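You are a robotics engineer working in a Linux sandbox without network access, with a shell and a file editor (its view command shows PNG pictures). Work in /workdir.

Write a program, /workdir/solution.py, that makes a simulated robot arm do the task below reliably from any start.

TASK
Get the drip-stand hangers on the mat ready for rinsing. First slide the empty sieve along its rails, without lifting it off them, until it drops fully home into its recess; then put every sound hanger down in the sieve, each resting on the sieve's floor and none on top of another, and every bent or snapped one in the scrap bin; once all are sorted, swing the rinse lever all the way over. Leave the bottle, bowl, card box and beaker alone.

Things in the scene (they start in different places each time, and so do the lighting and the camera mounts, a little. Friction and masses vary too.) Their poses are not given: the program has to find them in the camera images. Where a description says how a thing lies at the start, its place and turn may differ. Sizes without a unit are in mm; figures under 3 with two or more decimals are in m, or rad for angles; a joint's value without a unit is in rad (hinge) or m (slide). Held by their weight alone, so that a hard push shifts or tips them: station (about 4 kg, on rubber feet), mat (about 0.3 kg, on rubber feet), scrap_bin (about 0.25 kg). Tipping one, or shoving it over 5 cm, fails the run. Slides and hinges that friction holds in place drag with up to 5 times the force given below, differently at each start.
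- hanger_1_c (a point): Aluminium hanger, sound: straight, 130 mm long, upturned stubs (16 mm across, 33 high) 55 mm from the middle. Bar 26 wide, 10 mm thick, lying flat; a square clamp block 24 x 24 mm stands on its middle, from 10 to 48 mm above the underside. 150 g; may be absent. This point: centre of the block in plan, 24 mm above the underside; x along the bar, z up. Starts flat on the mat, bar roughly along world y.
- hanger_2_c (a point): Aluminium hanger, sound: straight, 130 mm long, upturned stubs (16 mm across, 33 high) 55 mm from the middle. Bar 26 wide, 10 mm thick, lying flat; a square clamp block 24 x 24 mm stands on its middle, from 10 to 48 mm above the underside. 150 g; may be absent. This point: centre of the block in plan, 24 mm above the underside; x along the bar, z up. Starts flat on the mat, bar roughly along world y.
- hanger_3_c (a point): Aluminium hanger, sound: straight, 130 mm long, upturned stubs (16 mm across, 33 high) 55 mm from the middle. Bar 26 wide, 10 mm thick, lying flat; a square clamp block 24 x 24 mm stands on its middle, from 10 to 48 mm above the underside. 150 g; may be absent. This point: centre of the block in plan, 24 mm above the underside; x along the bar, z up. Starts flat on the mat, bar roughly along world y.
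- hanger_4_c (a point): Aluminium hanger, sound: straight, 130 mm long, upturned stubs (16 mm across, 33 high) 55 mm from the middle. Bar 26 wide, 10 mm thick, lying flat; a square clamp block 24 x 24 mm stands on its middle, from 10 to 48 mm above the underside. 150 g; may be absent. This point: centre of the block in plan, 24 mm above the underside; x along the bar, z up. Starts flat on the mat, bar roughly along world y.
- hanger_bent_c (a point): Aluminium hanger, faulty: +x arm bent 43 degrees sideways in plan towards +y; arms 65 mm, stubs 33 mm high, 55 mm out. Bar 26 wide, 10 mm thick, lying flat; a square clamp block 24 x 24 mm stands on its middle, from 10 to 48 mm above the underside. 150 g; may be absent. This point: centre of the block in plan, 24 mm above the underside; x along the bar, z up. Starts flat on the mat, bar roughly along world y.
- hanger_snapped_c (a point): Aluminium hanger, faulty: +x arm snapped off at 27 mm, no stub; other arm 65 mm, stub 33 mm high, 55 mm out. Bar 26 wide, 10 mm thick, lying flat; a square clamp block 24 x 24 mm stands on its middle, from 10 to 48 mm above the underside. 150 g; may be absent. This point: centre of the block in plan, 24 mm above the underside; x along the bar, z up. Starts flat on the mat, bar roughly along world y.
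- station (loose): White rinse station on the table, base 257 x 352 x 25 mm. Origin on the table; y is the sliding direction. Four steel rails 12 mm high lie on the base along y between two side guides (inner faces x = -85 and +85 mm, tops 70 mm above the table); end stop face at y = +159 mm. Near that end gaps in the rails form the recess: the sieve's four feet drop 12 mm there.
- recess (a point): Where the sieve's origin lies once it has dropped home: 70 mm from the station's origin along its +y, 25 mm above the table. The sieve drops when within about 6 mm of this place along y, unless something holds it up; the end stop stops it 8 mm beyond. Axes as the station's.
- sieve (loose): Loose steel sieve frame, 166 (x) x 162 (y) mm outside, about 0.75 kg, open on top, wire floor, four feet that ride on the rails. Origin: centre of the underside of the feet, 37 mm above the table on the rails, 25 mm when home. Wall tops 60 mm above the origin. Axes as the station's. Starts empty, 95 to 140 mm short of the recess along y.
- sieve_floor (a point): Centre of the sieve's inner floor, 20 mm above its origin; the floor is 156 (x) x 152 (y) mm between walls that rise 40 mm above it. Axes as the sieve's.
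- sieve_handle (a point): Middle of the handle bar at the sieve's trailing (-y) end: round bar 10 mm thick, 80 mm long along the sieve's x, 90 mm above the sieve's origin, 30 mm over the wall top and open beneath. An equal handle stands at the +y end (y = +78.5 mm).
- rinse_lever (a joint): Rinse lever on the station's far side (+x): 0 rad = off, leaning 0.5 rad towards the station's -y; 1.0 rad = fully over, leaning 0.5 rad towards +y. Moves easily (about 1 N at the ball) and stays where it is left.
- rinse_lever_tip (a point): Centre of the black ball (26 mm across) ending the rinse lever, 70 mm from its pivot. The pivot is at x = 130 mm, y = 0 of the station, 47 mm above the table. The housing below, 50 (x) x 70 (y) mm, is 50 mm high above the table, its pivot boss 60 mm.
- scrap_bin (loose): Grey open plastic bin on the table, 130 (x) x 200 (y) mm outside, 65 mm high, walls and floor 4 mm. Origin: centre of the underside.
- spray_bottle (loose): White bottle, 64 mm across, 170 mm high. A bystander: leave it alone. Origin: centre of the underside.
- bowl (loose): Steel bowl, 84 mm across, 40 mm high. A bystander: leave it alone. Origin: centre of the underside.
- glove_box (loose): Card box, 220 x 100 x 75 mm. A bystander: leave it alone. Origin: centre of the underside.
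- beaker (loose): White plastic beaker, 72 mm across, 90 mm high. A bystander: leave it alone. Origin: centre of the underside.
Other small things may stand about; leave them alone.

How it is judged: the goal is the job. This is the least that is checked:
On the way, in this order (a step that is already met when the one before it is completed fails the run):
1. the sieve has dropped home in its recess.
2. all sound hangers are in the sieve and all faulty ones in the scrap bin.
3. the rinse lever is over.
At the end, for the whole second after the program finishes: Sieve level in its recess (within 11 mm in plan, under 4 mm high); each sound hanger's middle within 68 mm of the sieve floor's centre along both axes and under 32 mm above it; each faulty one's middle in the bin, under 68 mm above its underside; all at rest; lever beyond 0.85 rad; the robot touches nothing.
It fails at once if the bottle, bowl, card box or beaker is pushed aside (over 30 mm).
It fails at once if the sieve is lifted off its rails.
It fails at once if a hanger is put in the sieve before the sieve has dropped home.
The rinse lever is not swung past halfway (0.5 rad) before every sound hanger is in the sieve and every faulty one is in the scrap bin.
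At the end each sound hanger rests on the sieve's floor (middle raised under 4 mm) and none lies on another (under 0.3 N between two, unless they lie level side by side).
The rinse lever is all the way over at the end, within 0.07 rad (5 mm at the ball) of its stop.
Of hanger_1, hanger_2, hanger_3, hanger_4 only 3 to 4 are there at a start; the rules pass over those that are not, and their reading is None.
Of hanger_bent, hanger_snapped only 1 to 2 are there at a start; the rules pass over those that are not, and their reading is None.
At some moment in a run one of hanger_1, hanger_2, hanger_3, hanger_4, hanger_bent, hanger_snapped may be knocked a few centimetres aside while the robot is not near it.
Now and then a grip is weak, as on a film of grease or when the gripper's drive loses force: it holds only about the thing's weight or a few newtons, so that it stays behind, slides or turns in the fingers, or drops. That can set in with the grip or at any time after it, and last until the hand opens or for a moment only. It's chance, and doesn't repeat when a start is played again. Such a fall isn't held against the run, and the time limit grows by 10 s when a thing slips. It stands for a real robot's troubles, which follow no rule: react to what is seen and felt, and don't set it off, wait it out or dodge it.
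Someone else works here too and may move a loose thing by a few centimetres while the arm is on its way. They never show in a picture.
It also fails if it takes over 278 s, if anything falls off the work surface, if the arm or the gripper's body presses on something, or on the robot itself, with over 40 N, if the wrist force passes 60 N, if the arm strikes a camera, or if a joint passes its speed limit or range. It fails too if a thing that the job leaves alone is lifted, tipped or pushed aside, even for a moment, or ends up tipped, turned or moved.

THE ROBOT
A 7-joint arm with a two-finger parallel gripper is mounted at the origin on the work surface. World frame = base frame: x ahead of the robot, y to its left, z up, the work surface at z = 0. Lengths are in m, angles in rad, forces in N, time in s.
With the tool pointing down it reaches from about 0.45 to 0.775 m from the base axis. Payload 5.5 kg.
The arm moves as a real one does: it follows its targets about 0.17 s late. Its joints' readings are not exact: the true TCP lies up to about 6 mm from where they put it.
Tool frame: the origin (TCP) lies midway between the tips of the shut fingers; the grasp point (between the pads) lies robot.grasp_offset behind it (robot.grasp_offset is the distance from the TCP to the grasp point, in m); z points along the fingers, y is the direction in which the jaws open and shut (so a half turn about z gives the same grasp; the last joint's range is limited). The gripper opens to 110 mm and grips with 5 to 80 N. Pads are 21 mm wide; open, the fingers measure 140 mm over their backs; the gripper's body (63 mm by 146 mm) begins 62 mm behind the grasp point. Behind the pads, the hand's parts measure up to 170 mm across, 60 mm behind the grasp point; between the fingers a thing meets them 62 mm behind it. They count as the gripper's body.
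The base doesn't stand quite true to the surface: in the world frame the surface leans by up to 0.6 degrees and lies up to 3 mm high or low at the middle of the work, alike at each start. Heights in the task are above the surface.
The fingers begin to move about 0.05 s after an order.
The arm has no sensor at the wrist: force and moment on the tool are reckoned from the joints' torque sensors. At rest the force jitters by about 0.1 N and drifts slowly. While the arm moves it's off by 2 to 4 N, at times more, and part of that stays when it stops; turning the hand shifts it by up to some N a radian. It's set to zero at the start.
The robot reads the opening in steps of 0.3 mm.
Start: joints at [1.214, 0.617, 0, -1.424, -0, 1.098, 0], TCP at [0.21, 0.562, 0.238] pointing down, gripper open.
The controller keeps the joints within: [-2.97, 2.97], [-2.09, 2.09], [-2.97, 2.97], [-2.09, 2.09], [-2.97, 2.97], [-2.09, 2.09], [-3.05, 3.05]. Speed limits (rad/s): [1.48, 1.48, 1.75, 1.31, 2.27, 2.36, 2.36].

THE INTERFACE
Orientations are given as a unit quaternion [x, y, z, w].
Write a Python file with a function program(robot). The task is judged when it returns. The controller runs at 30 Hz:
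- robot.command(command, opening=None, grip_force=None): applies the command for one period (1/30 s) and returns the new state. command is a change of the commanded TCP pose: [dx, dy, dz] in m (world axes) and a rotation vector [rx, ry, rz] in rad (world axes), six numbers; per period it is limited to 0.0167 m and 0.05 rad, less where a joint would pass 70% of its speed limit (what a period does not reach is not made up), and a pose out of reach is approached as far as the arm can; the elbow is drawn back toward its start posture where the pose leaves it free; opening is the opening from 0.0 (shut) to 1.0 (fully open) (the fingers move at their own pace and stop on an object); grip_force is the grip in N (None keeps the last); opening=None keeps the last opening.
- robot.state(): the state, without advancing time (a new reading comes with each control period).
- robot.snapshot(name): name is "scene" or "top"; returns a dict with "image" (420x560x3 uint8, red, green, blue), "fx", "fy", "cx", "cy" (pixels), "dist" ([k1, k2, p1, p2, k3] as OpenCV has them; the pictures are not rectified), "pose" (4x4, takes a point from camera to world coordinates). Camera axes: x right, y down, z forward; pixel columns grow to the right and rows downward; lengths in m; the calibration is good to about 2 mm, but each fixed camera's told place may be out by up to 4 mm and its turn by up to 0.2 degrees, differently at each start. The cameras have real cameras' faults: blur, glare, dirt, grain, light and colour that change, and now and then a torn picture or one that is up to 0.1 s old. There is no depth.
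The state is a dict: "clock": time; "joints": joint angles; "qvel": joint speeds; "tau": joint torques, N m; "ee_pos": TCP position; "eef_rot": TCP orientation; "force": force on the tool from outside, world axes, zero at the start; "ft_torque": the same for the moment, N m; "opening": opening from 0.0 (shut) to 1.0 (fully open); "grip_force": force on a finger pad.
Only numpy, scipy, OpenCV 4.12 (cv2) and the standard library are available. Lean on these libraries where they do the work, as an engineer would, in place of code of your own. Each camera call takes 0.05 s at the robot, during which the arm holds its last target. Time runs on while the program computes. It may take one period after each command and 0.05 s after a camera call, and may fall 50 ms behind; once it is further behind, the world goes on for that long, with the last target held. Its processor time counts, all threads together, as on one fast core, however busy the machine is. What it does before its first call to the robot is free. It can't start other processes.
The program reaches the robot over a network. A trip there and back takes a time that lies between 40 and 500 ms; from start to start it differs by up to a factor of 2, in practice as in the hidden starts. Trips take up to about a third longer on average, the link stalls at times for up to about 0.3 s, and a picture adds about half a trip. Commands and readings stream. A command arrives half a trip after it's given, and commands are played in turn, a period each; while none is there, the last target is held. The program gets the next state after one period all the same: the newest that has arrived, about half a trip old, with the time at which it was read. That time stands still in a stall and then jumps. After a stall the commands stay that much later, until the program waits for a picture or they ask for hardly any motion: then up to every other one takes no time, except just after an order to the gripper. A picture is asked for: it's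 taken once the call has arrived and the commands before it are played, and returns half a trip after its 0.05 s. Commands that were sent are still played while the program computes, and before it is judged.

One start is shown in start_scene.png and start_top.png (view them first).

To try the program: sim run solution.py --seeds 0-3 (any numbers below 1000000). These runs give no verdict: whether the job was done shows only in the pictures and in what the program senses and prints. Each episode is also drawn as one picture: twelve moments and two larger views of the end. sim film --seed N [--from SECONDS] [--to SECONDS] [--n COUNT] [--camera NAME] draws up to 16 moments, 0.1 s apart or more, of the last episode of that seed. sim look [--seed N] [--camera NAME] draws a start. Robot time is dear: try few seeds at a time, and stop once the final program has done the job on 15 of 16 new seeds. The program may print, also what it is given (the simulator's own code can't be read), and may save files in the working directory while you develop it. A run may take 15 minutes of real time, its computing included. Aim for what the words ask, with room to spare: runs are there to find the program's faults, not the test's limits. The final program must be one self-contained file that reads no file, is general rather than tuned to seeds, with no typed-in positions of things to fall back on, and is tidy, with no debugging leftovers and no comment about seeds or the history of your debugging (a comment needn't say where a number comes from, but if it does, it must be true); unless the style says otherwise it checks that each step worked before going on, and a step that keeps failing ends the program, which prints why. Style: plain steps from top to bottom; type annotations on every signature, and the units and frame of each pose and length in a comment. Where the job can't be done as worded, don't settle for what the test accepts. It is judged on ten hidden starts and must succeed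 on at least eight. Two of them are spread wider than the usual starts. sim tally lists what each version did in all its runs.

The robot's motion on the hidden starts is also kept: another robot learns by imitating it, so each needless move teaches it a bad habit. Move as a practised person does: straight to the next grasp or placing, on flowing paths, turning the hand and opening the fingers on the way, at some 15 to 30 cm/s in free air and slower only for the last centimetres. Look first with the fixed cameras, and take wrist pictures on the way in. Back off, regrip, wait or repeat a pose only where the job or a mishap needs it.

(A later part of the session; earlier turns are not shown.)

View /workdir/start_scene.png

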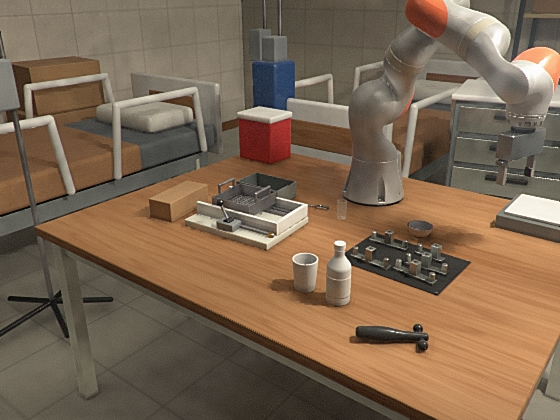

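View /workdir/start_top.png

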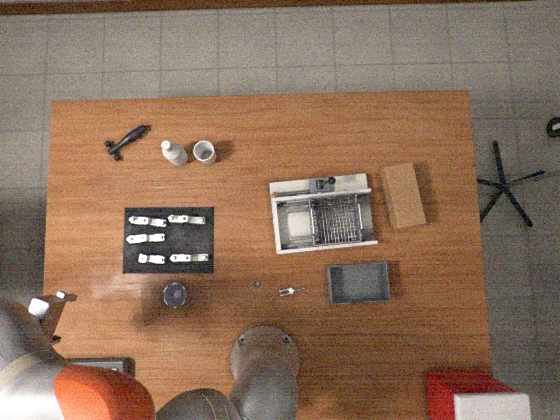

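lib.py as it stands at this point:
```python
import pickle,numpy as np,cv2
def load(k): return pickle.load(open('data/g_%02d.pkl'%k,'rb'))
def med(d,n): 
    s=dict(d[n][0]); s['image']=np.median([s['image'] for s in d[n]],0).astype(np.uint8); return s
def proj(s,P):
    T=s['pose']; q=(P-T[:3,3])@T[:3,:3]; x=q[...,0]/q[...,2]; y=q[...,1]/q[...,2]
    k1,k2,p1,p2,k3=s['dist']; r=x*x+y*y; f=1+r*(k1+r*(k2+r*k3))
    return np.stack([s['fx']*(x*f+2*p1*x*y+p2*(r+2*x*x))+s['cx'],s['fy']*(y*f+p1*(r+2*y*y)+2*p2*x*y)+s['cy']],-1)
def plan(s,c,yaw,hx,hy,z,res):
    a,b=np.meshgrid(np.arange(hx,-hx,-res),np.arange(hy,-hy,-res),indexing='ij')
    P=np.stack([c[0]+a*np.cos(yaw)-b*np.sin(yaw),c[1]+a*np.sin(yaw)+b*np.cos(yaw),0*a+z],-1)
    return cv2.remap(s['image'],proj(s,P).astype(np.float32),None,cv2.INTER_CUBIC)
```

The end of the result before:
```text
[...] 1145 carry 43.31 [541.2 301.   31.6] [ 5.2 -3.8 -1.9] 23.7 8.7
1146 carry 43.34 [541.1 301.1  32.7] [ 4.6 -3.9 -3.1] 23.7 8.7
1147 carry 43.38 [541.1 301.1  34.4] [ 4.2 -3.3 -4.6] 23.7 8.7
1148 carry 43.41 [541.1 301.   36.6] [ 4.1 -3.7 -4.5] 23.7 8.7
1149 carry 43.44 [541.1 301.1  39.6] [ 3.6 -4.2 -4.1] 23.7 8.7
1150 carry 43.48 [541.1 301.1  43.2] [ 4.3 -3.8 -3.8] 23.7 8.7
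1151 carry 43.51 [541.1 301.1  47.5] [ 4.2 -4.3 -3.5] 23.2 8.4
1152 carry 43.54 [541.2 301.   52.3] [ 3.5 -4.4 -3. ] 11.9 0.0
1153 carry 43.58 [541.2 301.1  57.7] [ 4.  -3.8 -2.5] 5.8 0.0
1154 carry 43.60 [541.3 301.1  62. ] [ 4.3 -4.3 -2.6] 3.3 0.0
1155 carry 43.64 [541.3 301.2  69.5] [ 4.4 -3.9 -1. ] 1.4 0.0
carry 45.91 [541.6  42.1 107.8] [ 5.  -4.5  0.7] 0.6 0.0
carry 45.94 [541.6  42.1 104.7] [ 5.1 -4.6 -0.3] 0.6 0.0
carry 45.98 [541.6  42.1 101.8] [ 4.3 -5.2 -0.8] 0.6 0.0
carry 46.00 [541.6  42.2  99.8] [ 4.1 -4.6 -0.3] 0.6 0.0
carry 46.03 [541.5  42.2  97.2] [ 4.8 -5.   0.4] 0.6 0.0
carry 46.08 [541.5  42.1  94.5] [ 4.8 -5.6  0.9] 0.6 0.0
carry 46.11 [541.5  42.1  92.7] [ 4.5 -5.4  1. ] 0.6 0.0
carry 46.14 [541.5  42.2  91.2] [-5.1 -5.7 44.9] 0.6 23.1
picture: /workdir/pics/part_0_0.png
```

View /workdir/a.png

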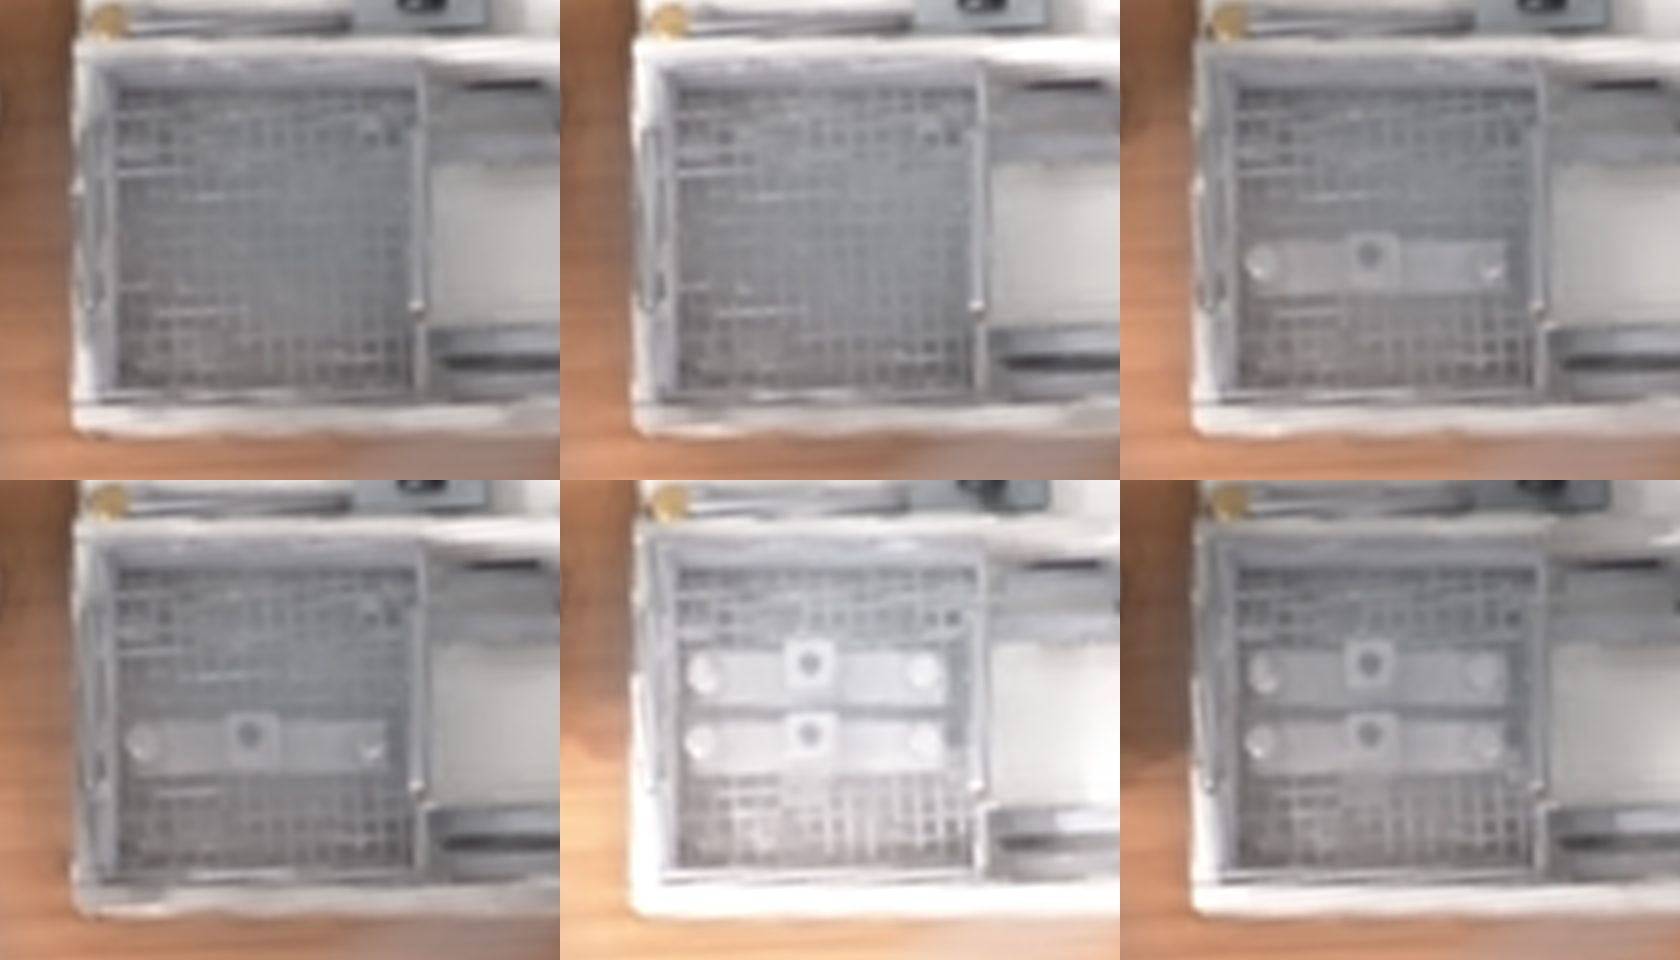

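```bash
cd /workdir; sim film --seed 0 --from 42.6 --to 44.0 --n 4 --camera top
```

View /workdir/pics/part_0_0.png

```text
picture: /workdir/pics/part_1_0.png
```

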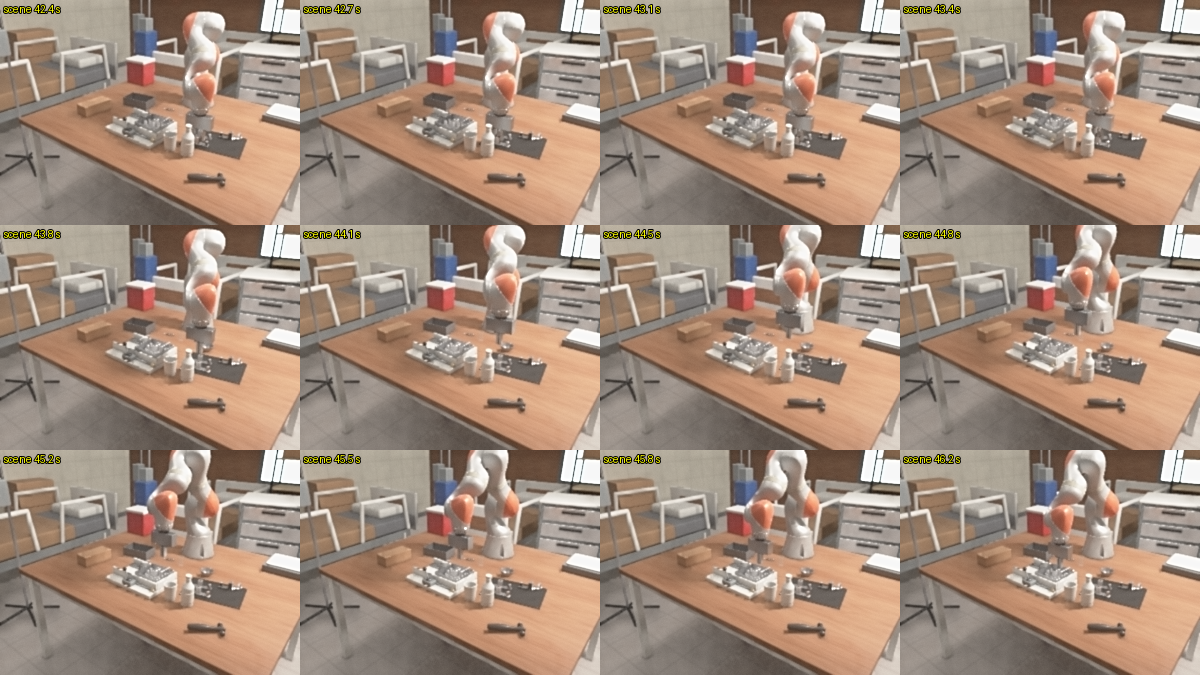

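```bash
cd /workdir; python3 - <<'E'
import cv2,numpy as np,pickle
a=cv2.imread('pics/part_1_0.png'); print(a.shape)
h=a.shape[0]; w=a.shape[1]//4
T=[cv2.resize(a[int(h*.25):int(h*.7),i*w+int(w*.2):i*w+int(w*.62)],(480,400),interpolation=cv2.INTER_CUBIC) for i in range(4)]
f=cv2.resize(cv2.imread('pics/film_20_0.png')[675:,:600],(560,420))
g=pickle.load(open('data/g_00.pkl','rb'))['top'][0]['image'][...,::-1]
B=[cv2.resize(i[150:290,110:278],(960,800),interpolation=cv2.INTER_CUBIC) for i in (g,f)]
cv2.imwrite('a.png',np.vstack([np.hstack(T),np.hstack(B)]))
E
```

View /workdir/a.png

```text
(900, 1200, 3)
```

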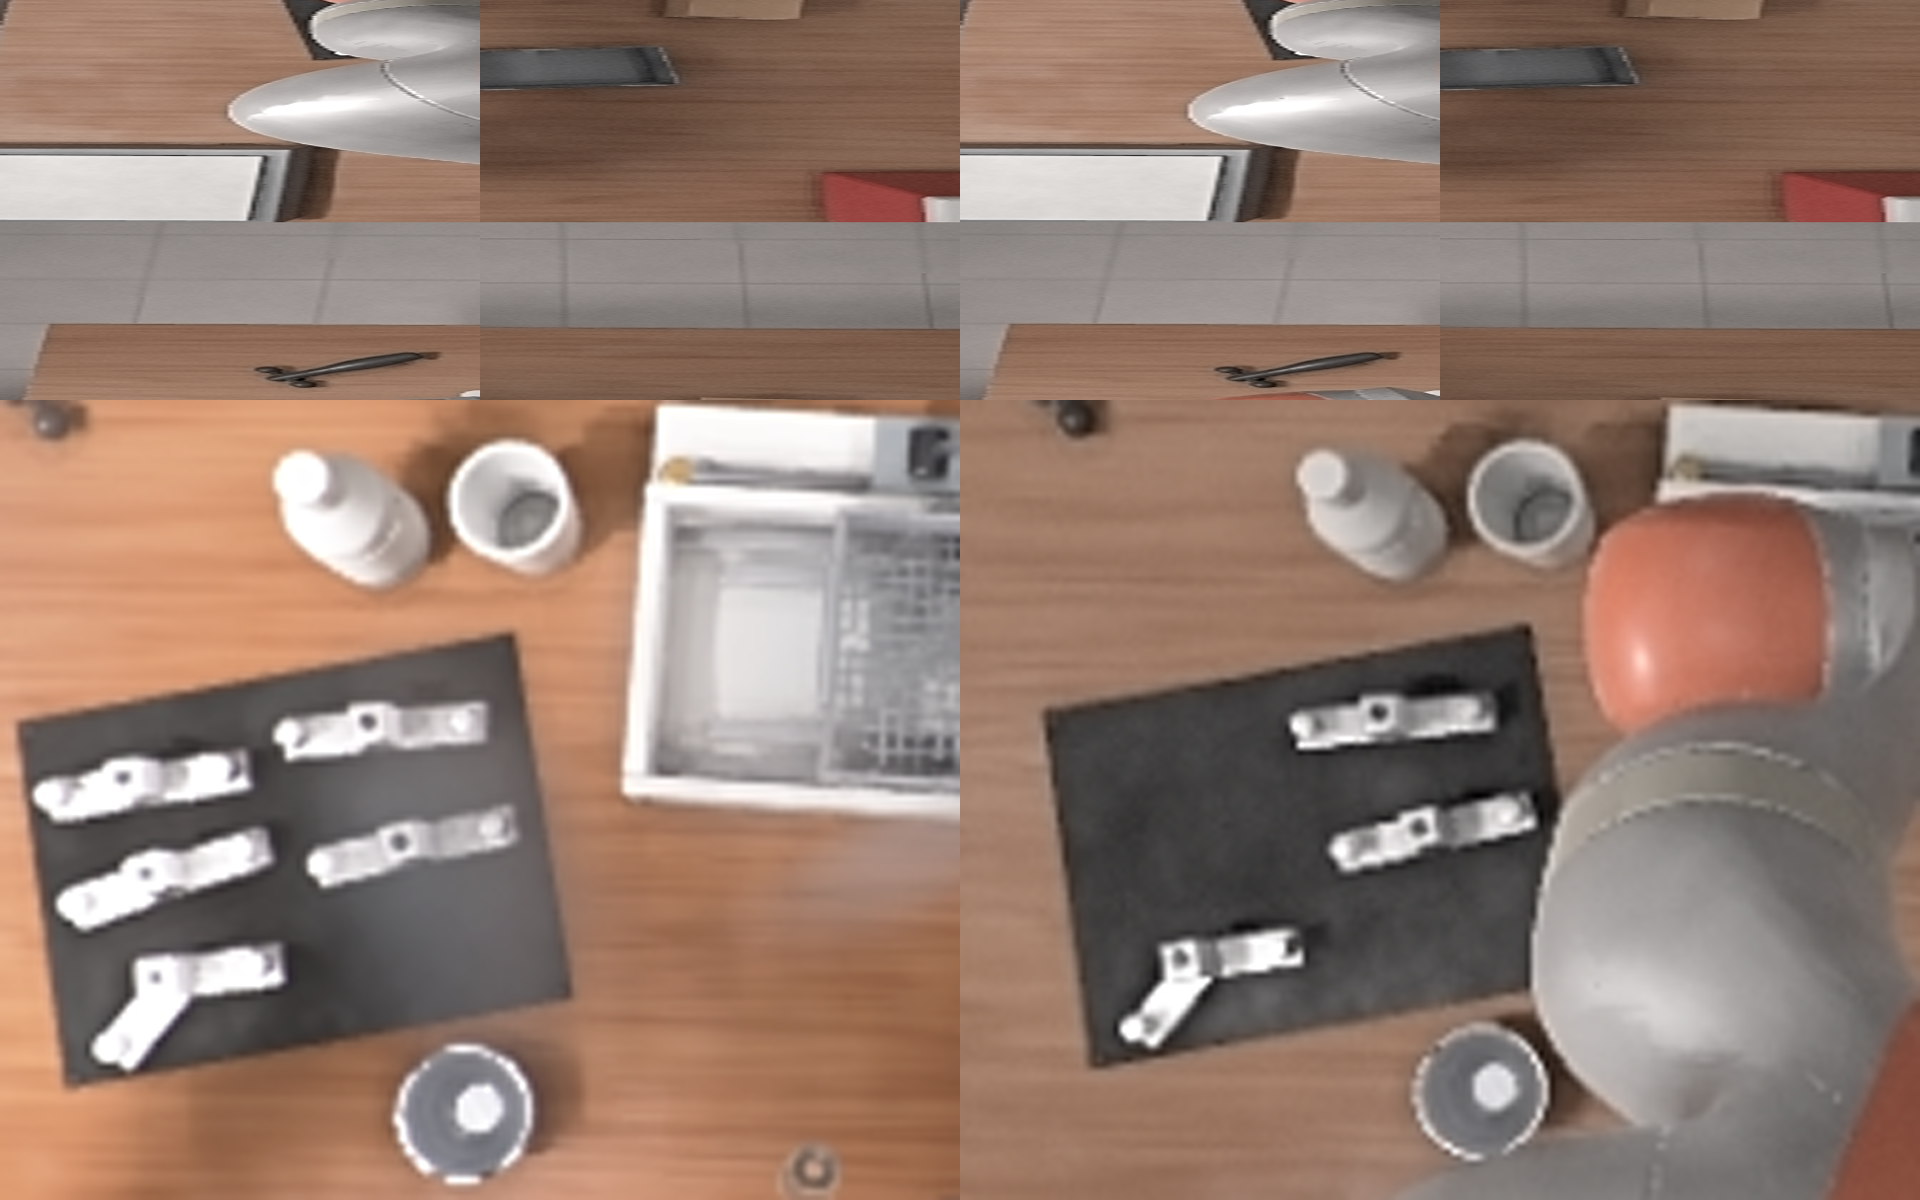

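View /workdir/pics/part_1_0.png

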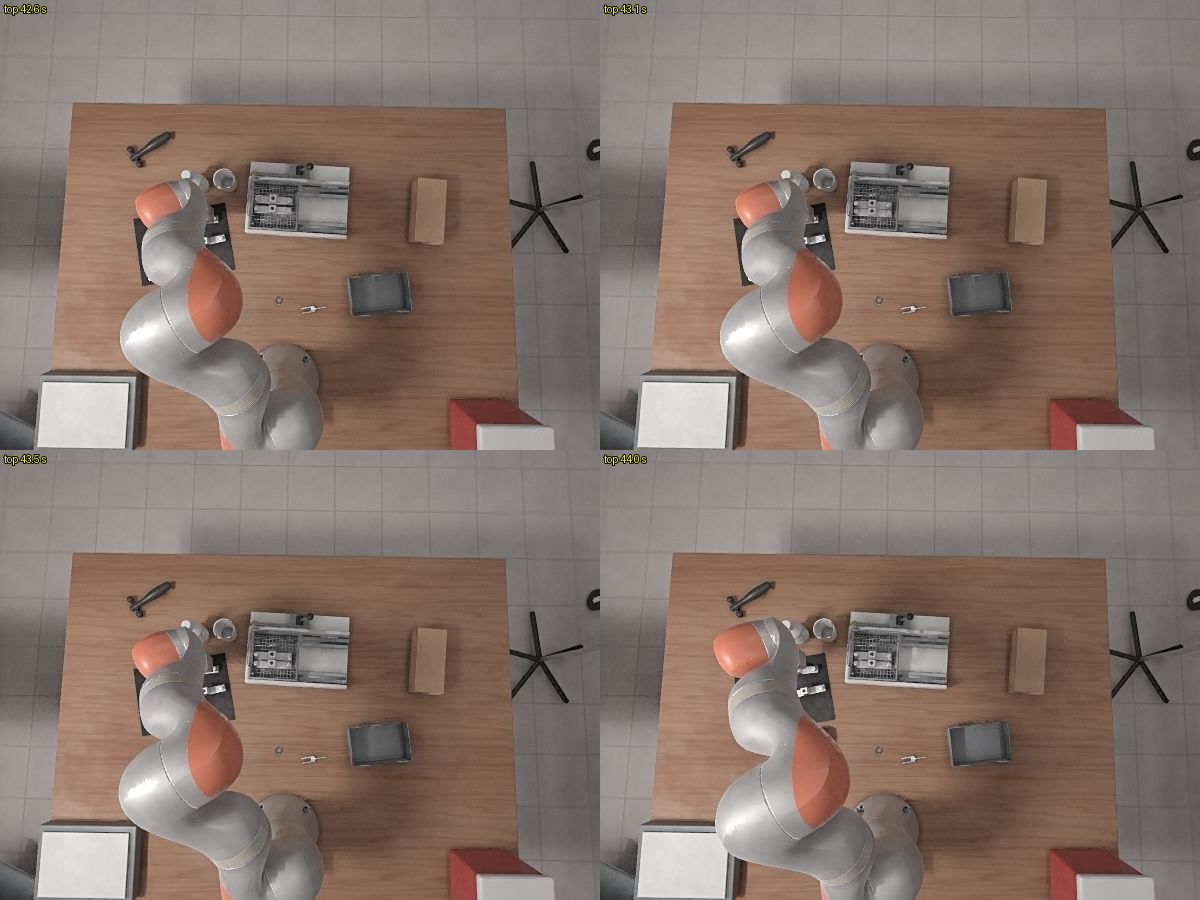

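```bash
cd /workdir; cat > armpart.py <<'E'
# ---------------------------------------------------------------- the arm
# A tool pose is [x, y, z, turn, tilt] in the world frame (m, rad). At turn 0 the jaws open along
# world y; tilt swings the tool about that jaw axis, a positive one moving the wrist outwards.
PERIOD = 1 / 30  # s
SHOULDER = np.array([0.0, 0.0, 0.36])  # m, world
UPPER_ARM, FOREARM, WRIST_TO_TCP = 0.42, 0.40, 0.284  # m
NEAREST, FARTHEST = 0.425, 0.775  # m, usable distance from the shoulder to the wrist
STROKE, FINGER = 0.110, 0.015  # m, full opening and thickness of a finger


def attitude(pose: Array) -> Rotation:
    """World orientation of the tool at a tool pose."""
    return Rotation.from_euler("ZY", [pose[3], np.pi + pose[4]])


def wrist(pose: Array) -> Array:
    """World position (m) of the wrist centre at one or many tool poses."""
    turn, tilt = pose[..., 3], pose[..., 4]
    back = np.stack([np.sin(tilt) * np.cos(turn), np.sin(tilt) * np.sin(turn), np.cos(tilt)], -1)
    return pose[..., :3] + WRIST_TO_TCP * back


def reach(pose: Array) -> Array:
    """Distance (m) from the shoulder to the wrist at one or many tool poses."""
    return np.linalg.norm(wrist(pose) - SHOULDER, axis=-1)


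def at_height(pose: Array, z: float) -> Array:
    """The same tool pose at world height z (m)."""
    return np.r_[pose[:2], z, pose[3:]]


def tilted_to_reach(*poses: Array) -> list[Array]:
    """The tool poses with the smallest common extra tilt that brings them all within reach."""
    options = [np.array(poses) + [0, 0, 0, 0, tilt] for tilt in sorted(np.arange(-20, 21) * 0.02, key=abs)]
    return list(min(options, key=lambda p: np.abs(reach(p) - reach(p).clip(NEAREST, FARTHEST)).max()))


class Arm:
    """Streams smooth paths to the robot and keeps its commanded tool pose and newest state."""

    def __init__(self, robot: Any) -> None:
        self.robot = robot
        self.state = robot.state()
        self.rotation = Rotation.from_quat(self.state["eef_rot"])
        jaws = self.rotation.apply([0, 1, 0])
        self.pose = np.r_[self.state["ee_pos"], np.arctan2(-jaws[0], jaws[1]), 0.0]
        self.forces = deque([self.state["force"]], maxlen=15)  # N, world
        self.set_jaws(STROKE, 20.0)

    @property
    def gap(self) -> float:
        """Measured distance between the pads (m)."""
        return self.state["opening"] * STROKE

    def set_jaws(self, gap: float, force: float) -> None:
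        """Order a gap (m) and grip force (N); they go out with the next commands."""
        self.jaws = (gap / STROKE, force)

    def bump(self) -> float:
        """Rise (N) of the upward force on the tool over its recent level."""
        return self.state["force"][2] - np.median(self.forces, axis=0)[2]

    def step(self, pose: Array) -> None:
        """Command a tool pose for one period."""
        rotation = attitude(pose)
        change = np.r_[pose[:3] - self.pose[:3], (rotation * self.rotation.inv()).as_rotvec()]
        self.state = self.robot.command(change, *self.jaws)
        self.pose, self.rotation = pose, rotation
        self.forces.append(self.state["force"])

    def hold(self, seconds: float, until: Callable[[], bool] = lambda: False) -> bool:
        """Stay put for a time, or until the condition holds; tells whether it did."""
        for _ in range(round(seconds / PERIOD)):
            self.step(self.pose)
            if until():
                return True
        return False

    def move(self, legs: list[tuple[Array, float]], until: Callable[[], bool] = lambda: False) -> bool:
        """Flow through legs of (tool pose, speed in m/s), or until the condition holds; tells whether it did."""
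        points, speeds = [self.pose], []
        for goal, speed in legs:
            points += list(np.linspace(points[-1], goal, 21)[1:])
            speeds += [speed] * 20
        path = np.array(points)
        # Swing round the base where the straight line would fold the elbow past its limit.
        offset = wrist(path) - SHOULDER
        radius = np.hypot(offset[:, 0], offset[:, 1])
        least = np.sqrt(np.maximum(NEAREST**2 - offset[:, 2] ** 2, 0.0))
        path[:, :2] += offset[:, :2] * np.maximum(least / radius - 1, 0.0)[:, None]
        # Time each piece by its speed and by the turning rates of the hand and the elbow.
        bend = np.arccos(((reach(path) ** 2 - UPPER_ARM**2 - FOREARM**2) / (2 * UPPER_ARM * FOREARM)).clip(-1, 1))
        pieces = np.abs(np.diff(path, axis=0))
        durations = np.max([np.linalg.norm(pieces[:, :3], axis=1) / speeds, pieces[:, 3] / 0.9,
                            pieces[:, 4] / 0.5, np.abs(np.diff(bend)) / 0.7], axis=0)
        times = np.r_[0.0, np.cumsum(durations + 1e-6)]
        # Smoothing over time rounds the corners and eases the start and the stop.
        window = np.hanning(17 if max(speeds) > 0.15 else 9)[1:-1]
        ticks = np.arange(2 - len(window), times[-1] / PERIOD + len(window)) * PERIOD
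        tracks = [np.convolve(np.interp(ticks, times, track), window / window.sum(), "valid") for track in path.T]
        for pose in np.transpose(tracks):
            self.step(pose)
            if until():
                return True
        return False
E
cat > exp_body.py <<'E'
import pickle, os
MODE='@MODE@'
class Rec:
    def __init__(s,r): s.r=r; s.log=[]; s.pics=[]
    def state(s): return s.r.state()
    def command(s,*a): st=s.r.command(*a); s.log.append((a,st)); return st
def program(robot):
    rec=Rec(robot); a=Arm(rec)
    def snap(name,cams=('top','scene'),info=None):
        for c in cams: rec.pics.append((name,c,robot.snapshot(c),a.pose.copy(),info))
    snap('start'); v=View(rec.pics[0][2])
    light=np.clip((v.lum/v.wood.mean()-.4)/.4,0,1).astype(np.float32)
    _,st=locate(v,v.grey*(.3+.7*light),STATION); _,st=v.refine(v.grey,STATION,st)
    g=v.grey*~v.mask(STATION,st); b,mt=locate(v,g,MAT); c,bn=locate(v,g*~v.mask(MAT,mt),BIN)
    mm=v.mask(MAT,mt); lo,hi=np.percentile(v.lum[mm],[35,92])
    E=(np.clip((v.lum-lo)/(hi-lo),0,1)*np.clip(v.grey*1.5,0,1)*v.mask(MAT,mt,grow=2)).astype(np.float32)
    hs=[]
    for n in range(6):
        c=[]
        for kind,sol in H.items():
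            sc,p=v.search(E,sol,mt[:2],.19,np.radians(np.arange(50,131,10)),.004); sc,p=v.refine(E,sol,p,.004)
            c.append((sc*v.mask(sol,p,.004).sum()**.5,sc,kind,p))
        _,sc,kind,p=max(c,key=lambda a:a[0])
        if sc<.35: break
        E*=~v.mask(H[kind],p,.004,1); hs.append((kind,p))
    def S(x,y,z,f=st): return np.r_[f[:2]+rot(f[2])@[x,y],z,f[2],0]
    def loc(): return rot(-st[2])@(a.state['ee_pos'][:2]-st[:2])
    rng=np.random.default_rng(int(st[0]*1e5))
    try:
        a.set_jaws(.05,5); A,B=tilted_to_reach(S(0,-.21,.103),S(0,-.033,.103))
        a.move([(at_height(A,.18),.28),(A,.15),(B+(A-B)*.2,.1),(B,.05)]); a.hold(.4)
        print('stop',round((loc()[1]+a.gap/2+.015)*1000,1),round(a.gap*1000,1)); snap('home')
        legs=[(B+(A-B)*.12,.15),(at_height(B+(A-B)*.12,.17),.25)]
        slots=[.05,.017,-.016,-.049]
        hs.sort(key=lambda h:(h[0]!='sound',-h[1][0]))
        for i,(kind,p) in enumerate(hs):
            drop=MODE=='drop' and i>0
            if kind!='sound' and MODE!='drop': break
            G=np.r_[p[:2],.025,p[2]-np.pi/2,0]
            D=S(slots.pop(0),.078,.045+.025) if kind=='sound' else S(0,0,.03,bn)
            G,D=tilted_to_reach(G,D)
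            a.set_jaws(.044,20); a.move(legs+[(at_height(G,.16),.28),(at_height(G,.075),.2)]); snap('hover',('scene',),(kind,p))
            a.move([(G,.08)]); a.hold(.15); a.set_jaws(0,40); a.hold(.1); snap('grip',('top',)); a.hold(.1)
            gf=[a.state['grip_force']]
            def lost(): gf.append(a.state['grip_force']); return a.gap<.015
            if drop:
                frac=rng.uniform(.25,.9); d0=np.linalg.norm((D-G)[:2])
                def lost():
                    if np.linalg.norm((a.pose-G)[:2])>frac*d0: a.set_jaws(.03,20)
                    return a.gap>.027
            r=a.move([(at_height(G,.17),.22),(at_height(D,.17),.25),(at_height(D,D[2]+.06),.15)],lost)
            print(kind,'lost' if r else '',a.state['ee_pos'].round(3) if r else '','grip',np.round(gf[::10]))
            if r:
                where=a.state['ee_pos'].copy()
                a.move([(at_height(a.pose,.2),.2),(np.array([.3,.56,.22,0,0]),.3)]); snap('dropped',info=(kind,where)); legs=[]
                continue
            snap('over',('scene',))
            if a.state['grip_force']>35: a.set_jaws(0,6)
            r=a.move([(at_height(D,D[2]+.015),.07),(at_height(D,D[2]-.005),.035)],lambda:a.bump()>6 or a.gap<.015)
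            r=r or a.hold(.35,lambda:a.bump()>6)
            print('  touch',r,round((a.state['ee_pos'][2]-D[2])*1000,1),'tilt',round(D[4],2))
            a.set_jaws(.04,20); a.hold(.1); snap('release',('top',),(kind,D)); legs=[(at_height(D,.17),.22)]
        if MODE!='drop':
            arc=[S(.13,.07*np.sin(t)-.013-.035,.047+.07*np.cos(t)+.013*t-.010) for t in np.linspace(-.5,.5,5)]
            P=tilted_to_reach(S(.13,-.095,.094),*arc,S(.13,-.004,.105))
            a.move(legs+[(at_height(P[0],.17),.25)]); snap('lever'); a.set_jaws(.04,8); a.move([(P[0],.15)]+[(p,.06) for p in P[1:]]); a.hold(.4)
            print('lever',round((loc()[1]+a.gap/2+.015)*1000,1),round(a.gap*1000,1))
            a.move([(P[3],.1),(at_height(P[3],.2),.2),(np.array([.3,.56,.22,0,0]),.3)]); snap('end')
    finally:
        pickle.dump((rec.log,rec.pics,st,bn,mt,hs),open('data/e_%s_%d.pkl'%(MODE,len([f for f in os.listdir('data') if MODE in f])),'wb'))
E
mk(){ (grep -v "from lib" vis.py; sed -n '/^def proj/,/^def plan/p' lib.py | head -n -1; echo "from scipy.spatial.transform import Rotation
from collections import deque"; cat armpart.py; sed "s/@MODE@/$1/" exp_body.py) > exp.py; }
mk fill; for s in 2 6 15 5 11; do sim run exp.py --seeds $s; done
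```

```text
seed 2: ran (47.93 s, 0.36 s of it while the program computed)
  peaks (forces smoothed over 0.04 s; joint_speed as a share of its limit): {'wrist_N': 31.77, 'joint_speed': 0.53}; upsets: ['scrap_bin was moved 19 mm at 4.9 s']
  printed:
    stop -9.4 18.8
    sound   grip [40. 40. 40. 40. 40. 40. 40. 40.]
      touch True -1.2 tilt 0.0
    sound   grip [40. 40. 40. 40. 40. 40. 40. 40. 40. 40.]
      touch True 0.4 tilt 0.0
    sound   grip [40. 40. 40. 40. 40. 40. 40. 40. 40. 40.]
      touch True 0.9 tilt 0.0
    lever 27.4 36.1
seed 2 drawn, picture: /workdir/pics/film_21_2.png
1 run
seed 6: stopped at 36.24 s: the force at the wrist passed 60 N (36.24 s, 1.19 s of it while the program computed)
  peaks (forces smoothed over 0.04 s; joint_speed as a share of its limit): {'wrist_N': 68.57, 'joint_speed': 0.47}; upsets: ['hanger_1 knocked at 17.8 s']
  printed:
    stop -8.3 20.7
    sound   grip [40. 40. 40. 40. 40. 40. 40.]
      touch True -1.1 tilt 0.0
    sound   grip [40. 40. 40. 40. 40. 40. 40. 40. 40.]
      touch True 0.2 tilt 0.0
    sound lost [0.498 0.245 0.025] grip [0.]
seed 6 drawn, picture: /workdir/pics/film_22_6.png
1 run
seed 15: ran (53.88 s, 0.33 s of it while the program computed)
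  peaks (forces smoothed over 0.04 s; joint_speed as a share of its limit): {'wrist_N': 36.37, 'joint_speed': 0.53}; upsets: ['hanger_4 knocked at 30.6 s']
  printed:
    stop -7.1 24.0
    sound   grip [40. 40. 40. 40. 40. 40. 40. 40. 40. 40.]
      touch True 7.7 tilt 0.0
    sound   grip [40. 40. 30. 40. 40. 40. 40. 40.]
      touch True 2.9 tilt 0.0
    sound   grip [40. 40. 40. 40. 40. 40. 40. 40.]
      touch True -0.6 tilt 0.04
    sound   grip [40. 40. 40. 40. 40. 40. 40. 40. 40. 40.]
      touch True 1.1 tilt 0.16
    lever 26.0 32.8
seed 15 drawn, picture: /workdir/pics/film_23_15.png
1 run
seed 5: ran (55.41 s, 0.6 s of it while the program computed)
  peaks (forces smoothed over 0.04 s; joint_speed as a share of its limit): {'wrist_N': 34.06, 'joint_speed': 0.53}; upsets: ['hanger_bent knocked at 50.4 s']
  printed:
    stop -9.0 19.9
    sound   grip [40. 40. 40. 40. 40. 40. 40. 40.]
      touch True -0.8 tilt 0.0
    sound   grip [40. 40. 40. 40. 40. 40. 40. 40. 40. 40.]
      touch True 0.5 tilt 0.0
    sound   grip [40. 40. 40. 40. 40. 40. 40. 40. 40. 40.]
      touch True 0.3 tilt 0.0
    sound   grip [40. 40. 40. 40. 40. 40. 40. 40. 40. 40.]
      touch True 0.5 tilt 0.0
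    lever 26.8 35.0
seed 5 drawn, picture: /workdir/pics/film_24_5.png
1 run
seed 11: ran (46.68 s, 0.14 s of it while the program computed)
  peaks (forces smoothed over 0.04 s; joint_speed as a share of its limit): {'wrist_N': 35.19, 'joint_speed': 0.52}; upsets: ['hanger_3 knocked at 20.9 s']
  printed:
    stop -6.0 26.2
    sound   grip [40. 40. 40. 40. 40. 40. 40. 40.]
      touch True -0.5 tilt 0.0
    sound   grip [40. 40. 40. 40. 40. 40. 40. 40. 40. 40.]
      touch True 0.9 tilt 0.0
    sound   grip [40. 40. 40. 40. 40. 40. 40. 40.]
      touch True -0.3 tilt 0.0
    lever 26.6 35.0
seed 11 drawn, picture: /workdir/pics/film_25_11.png
1 run
```

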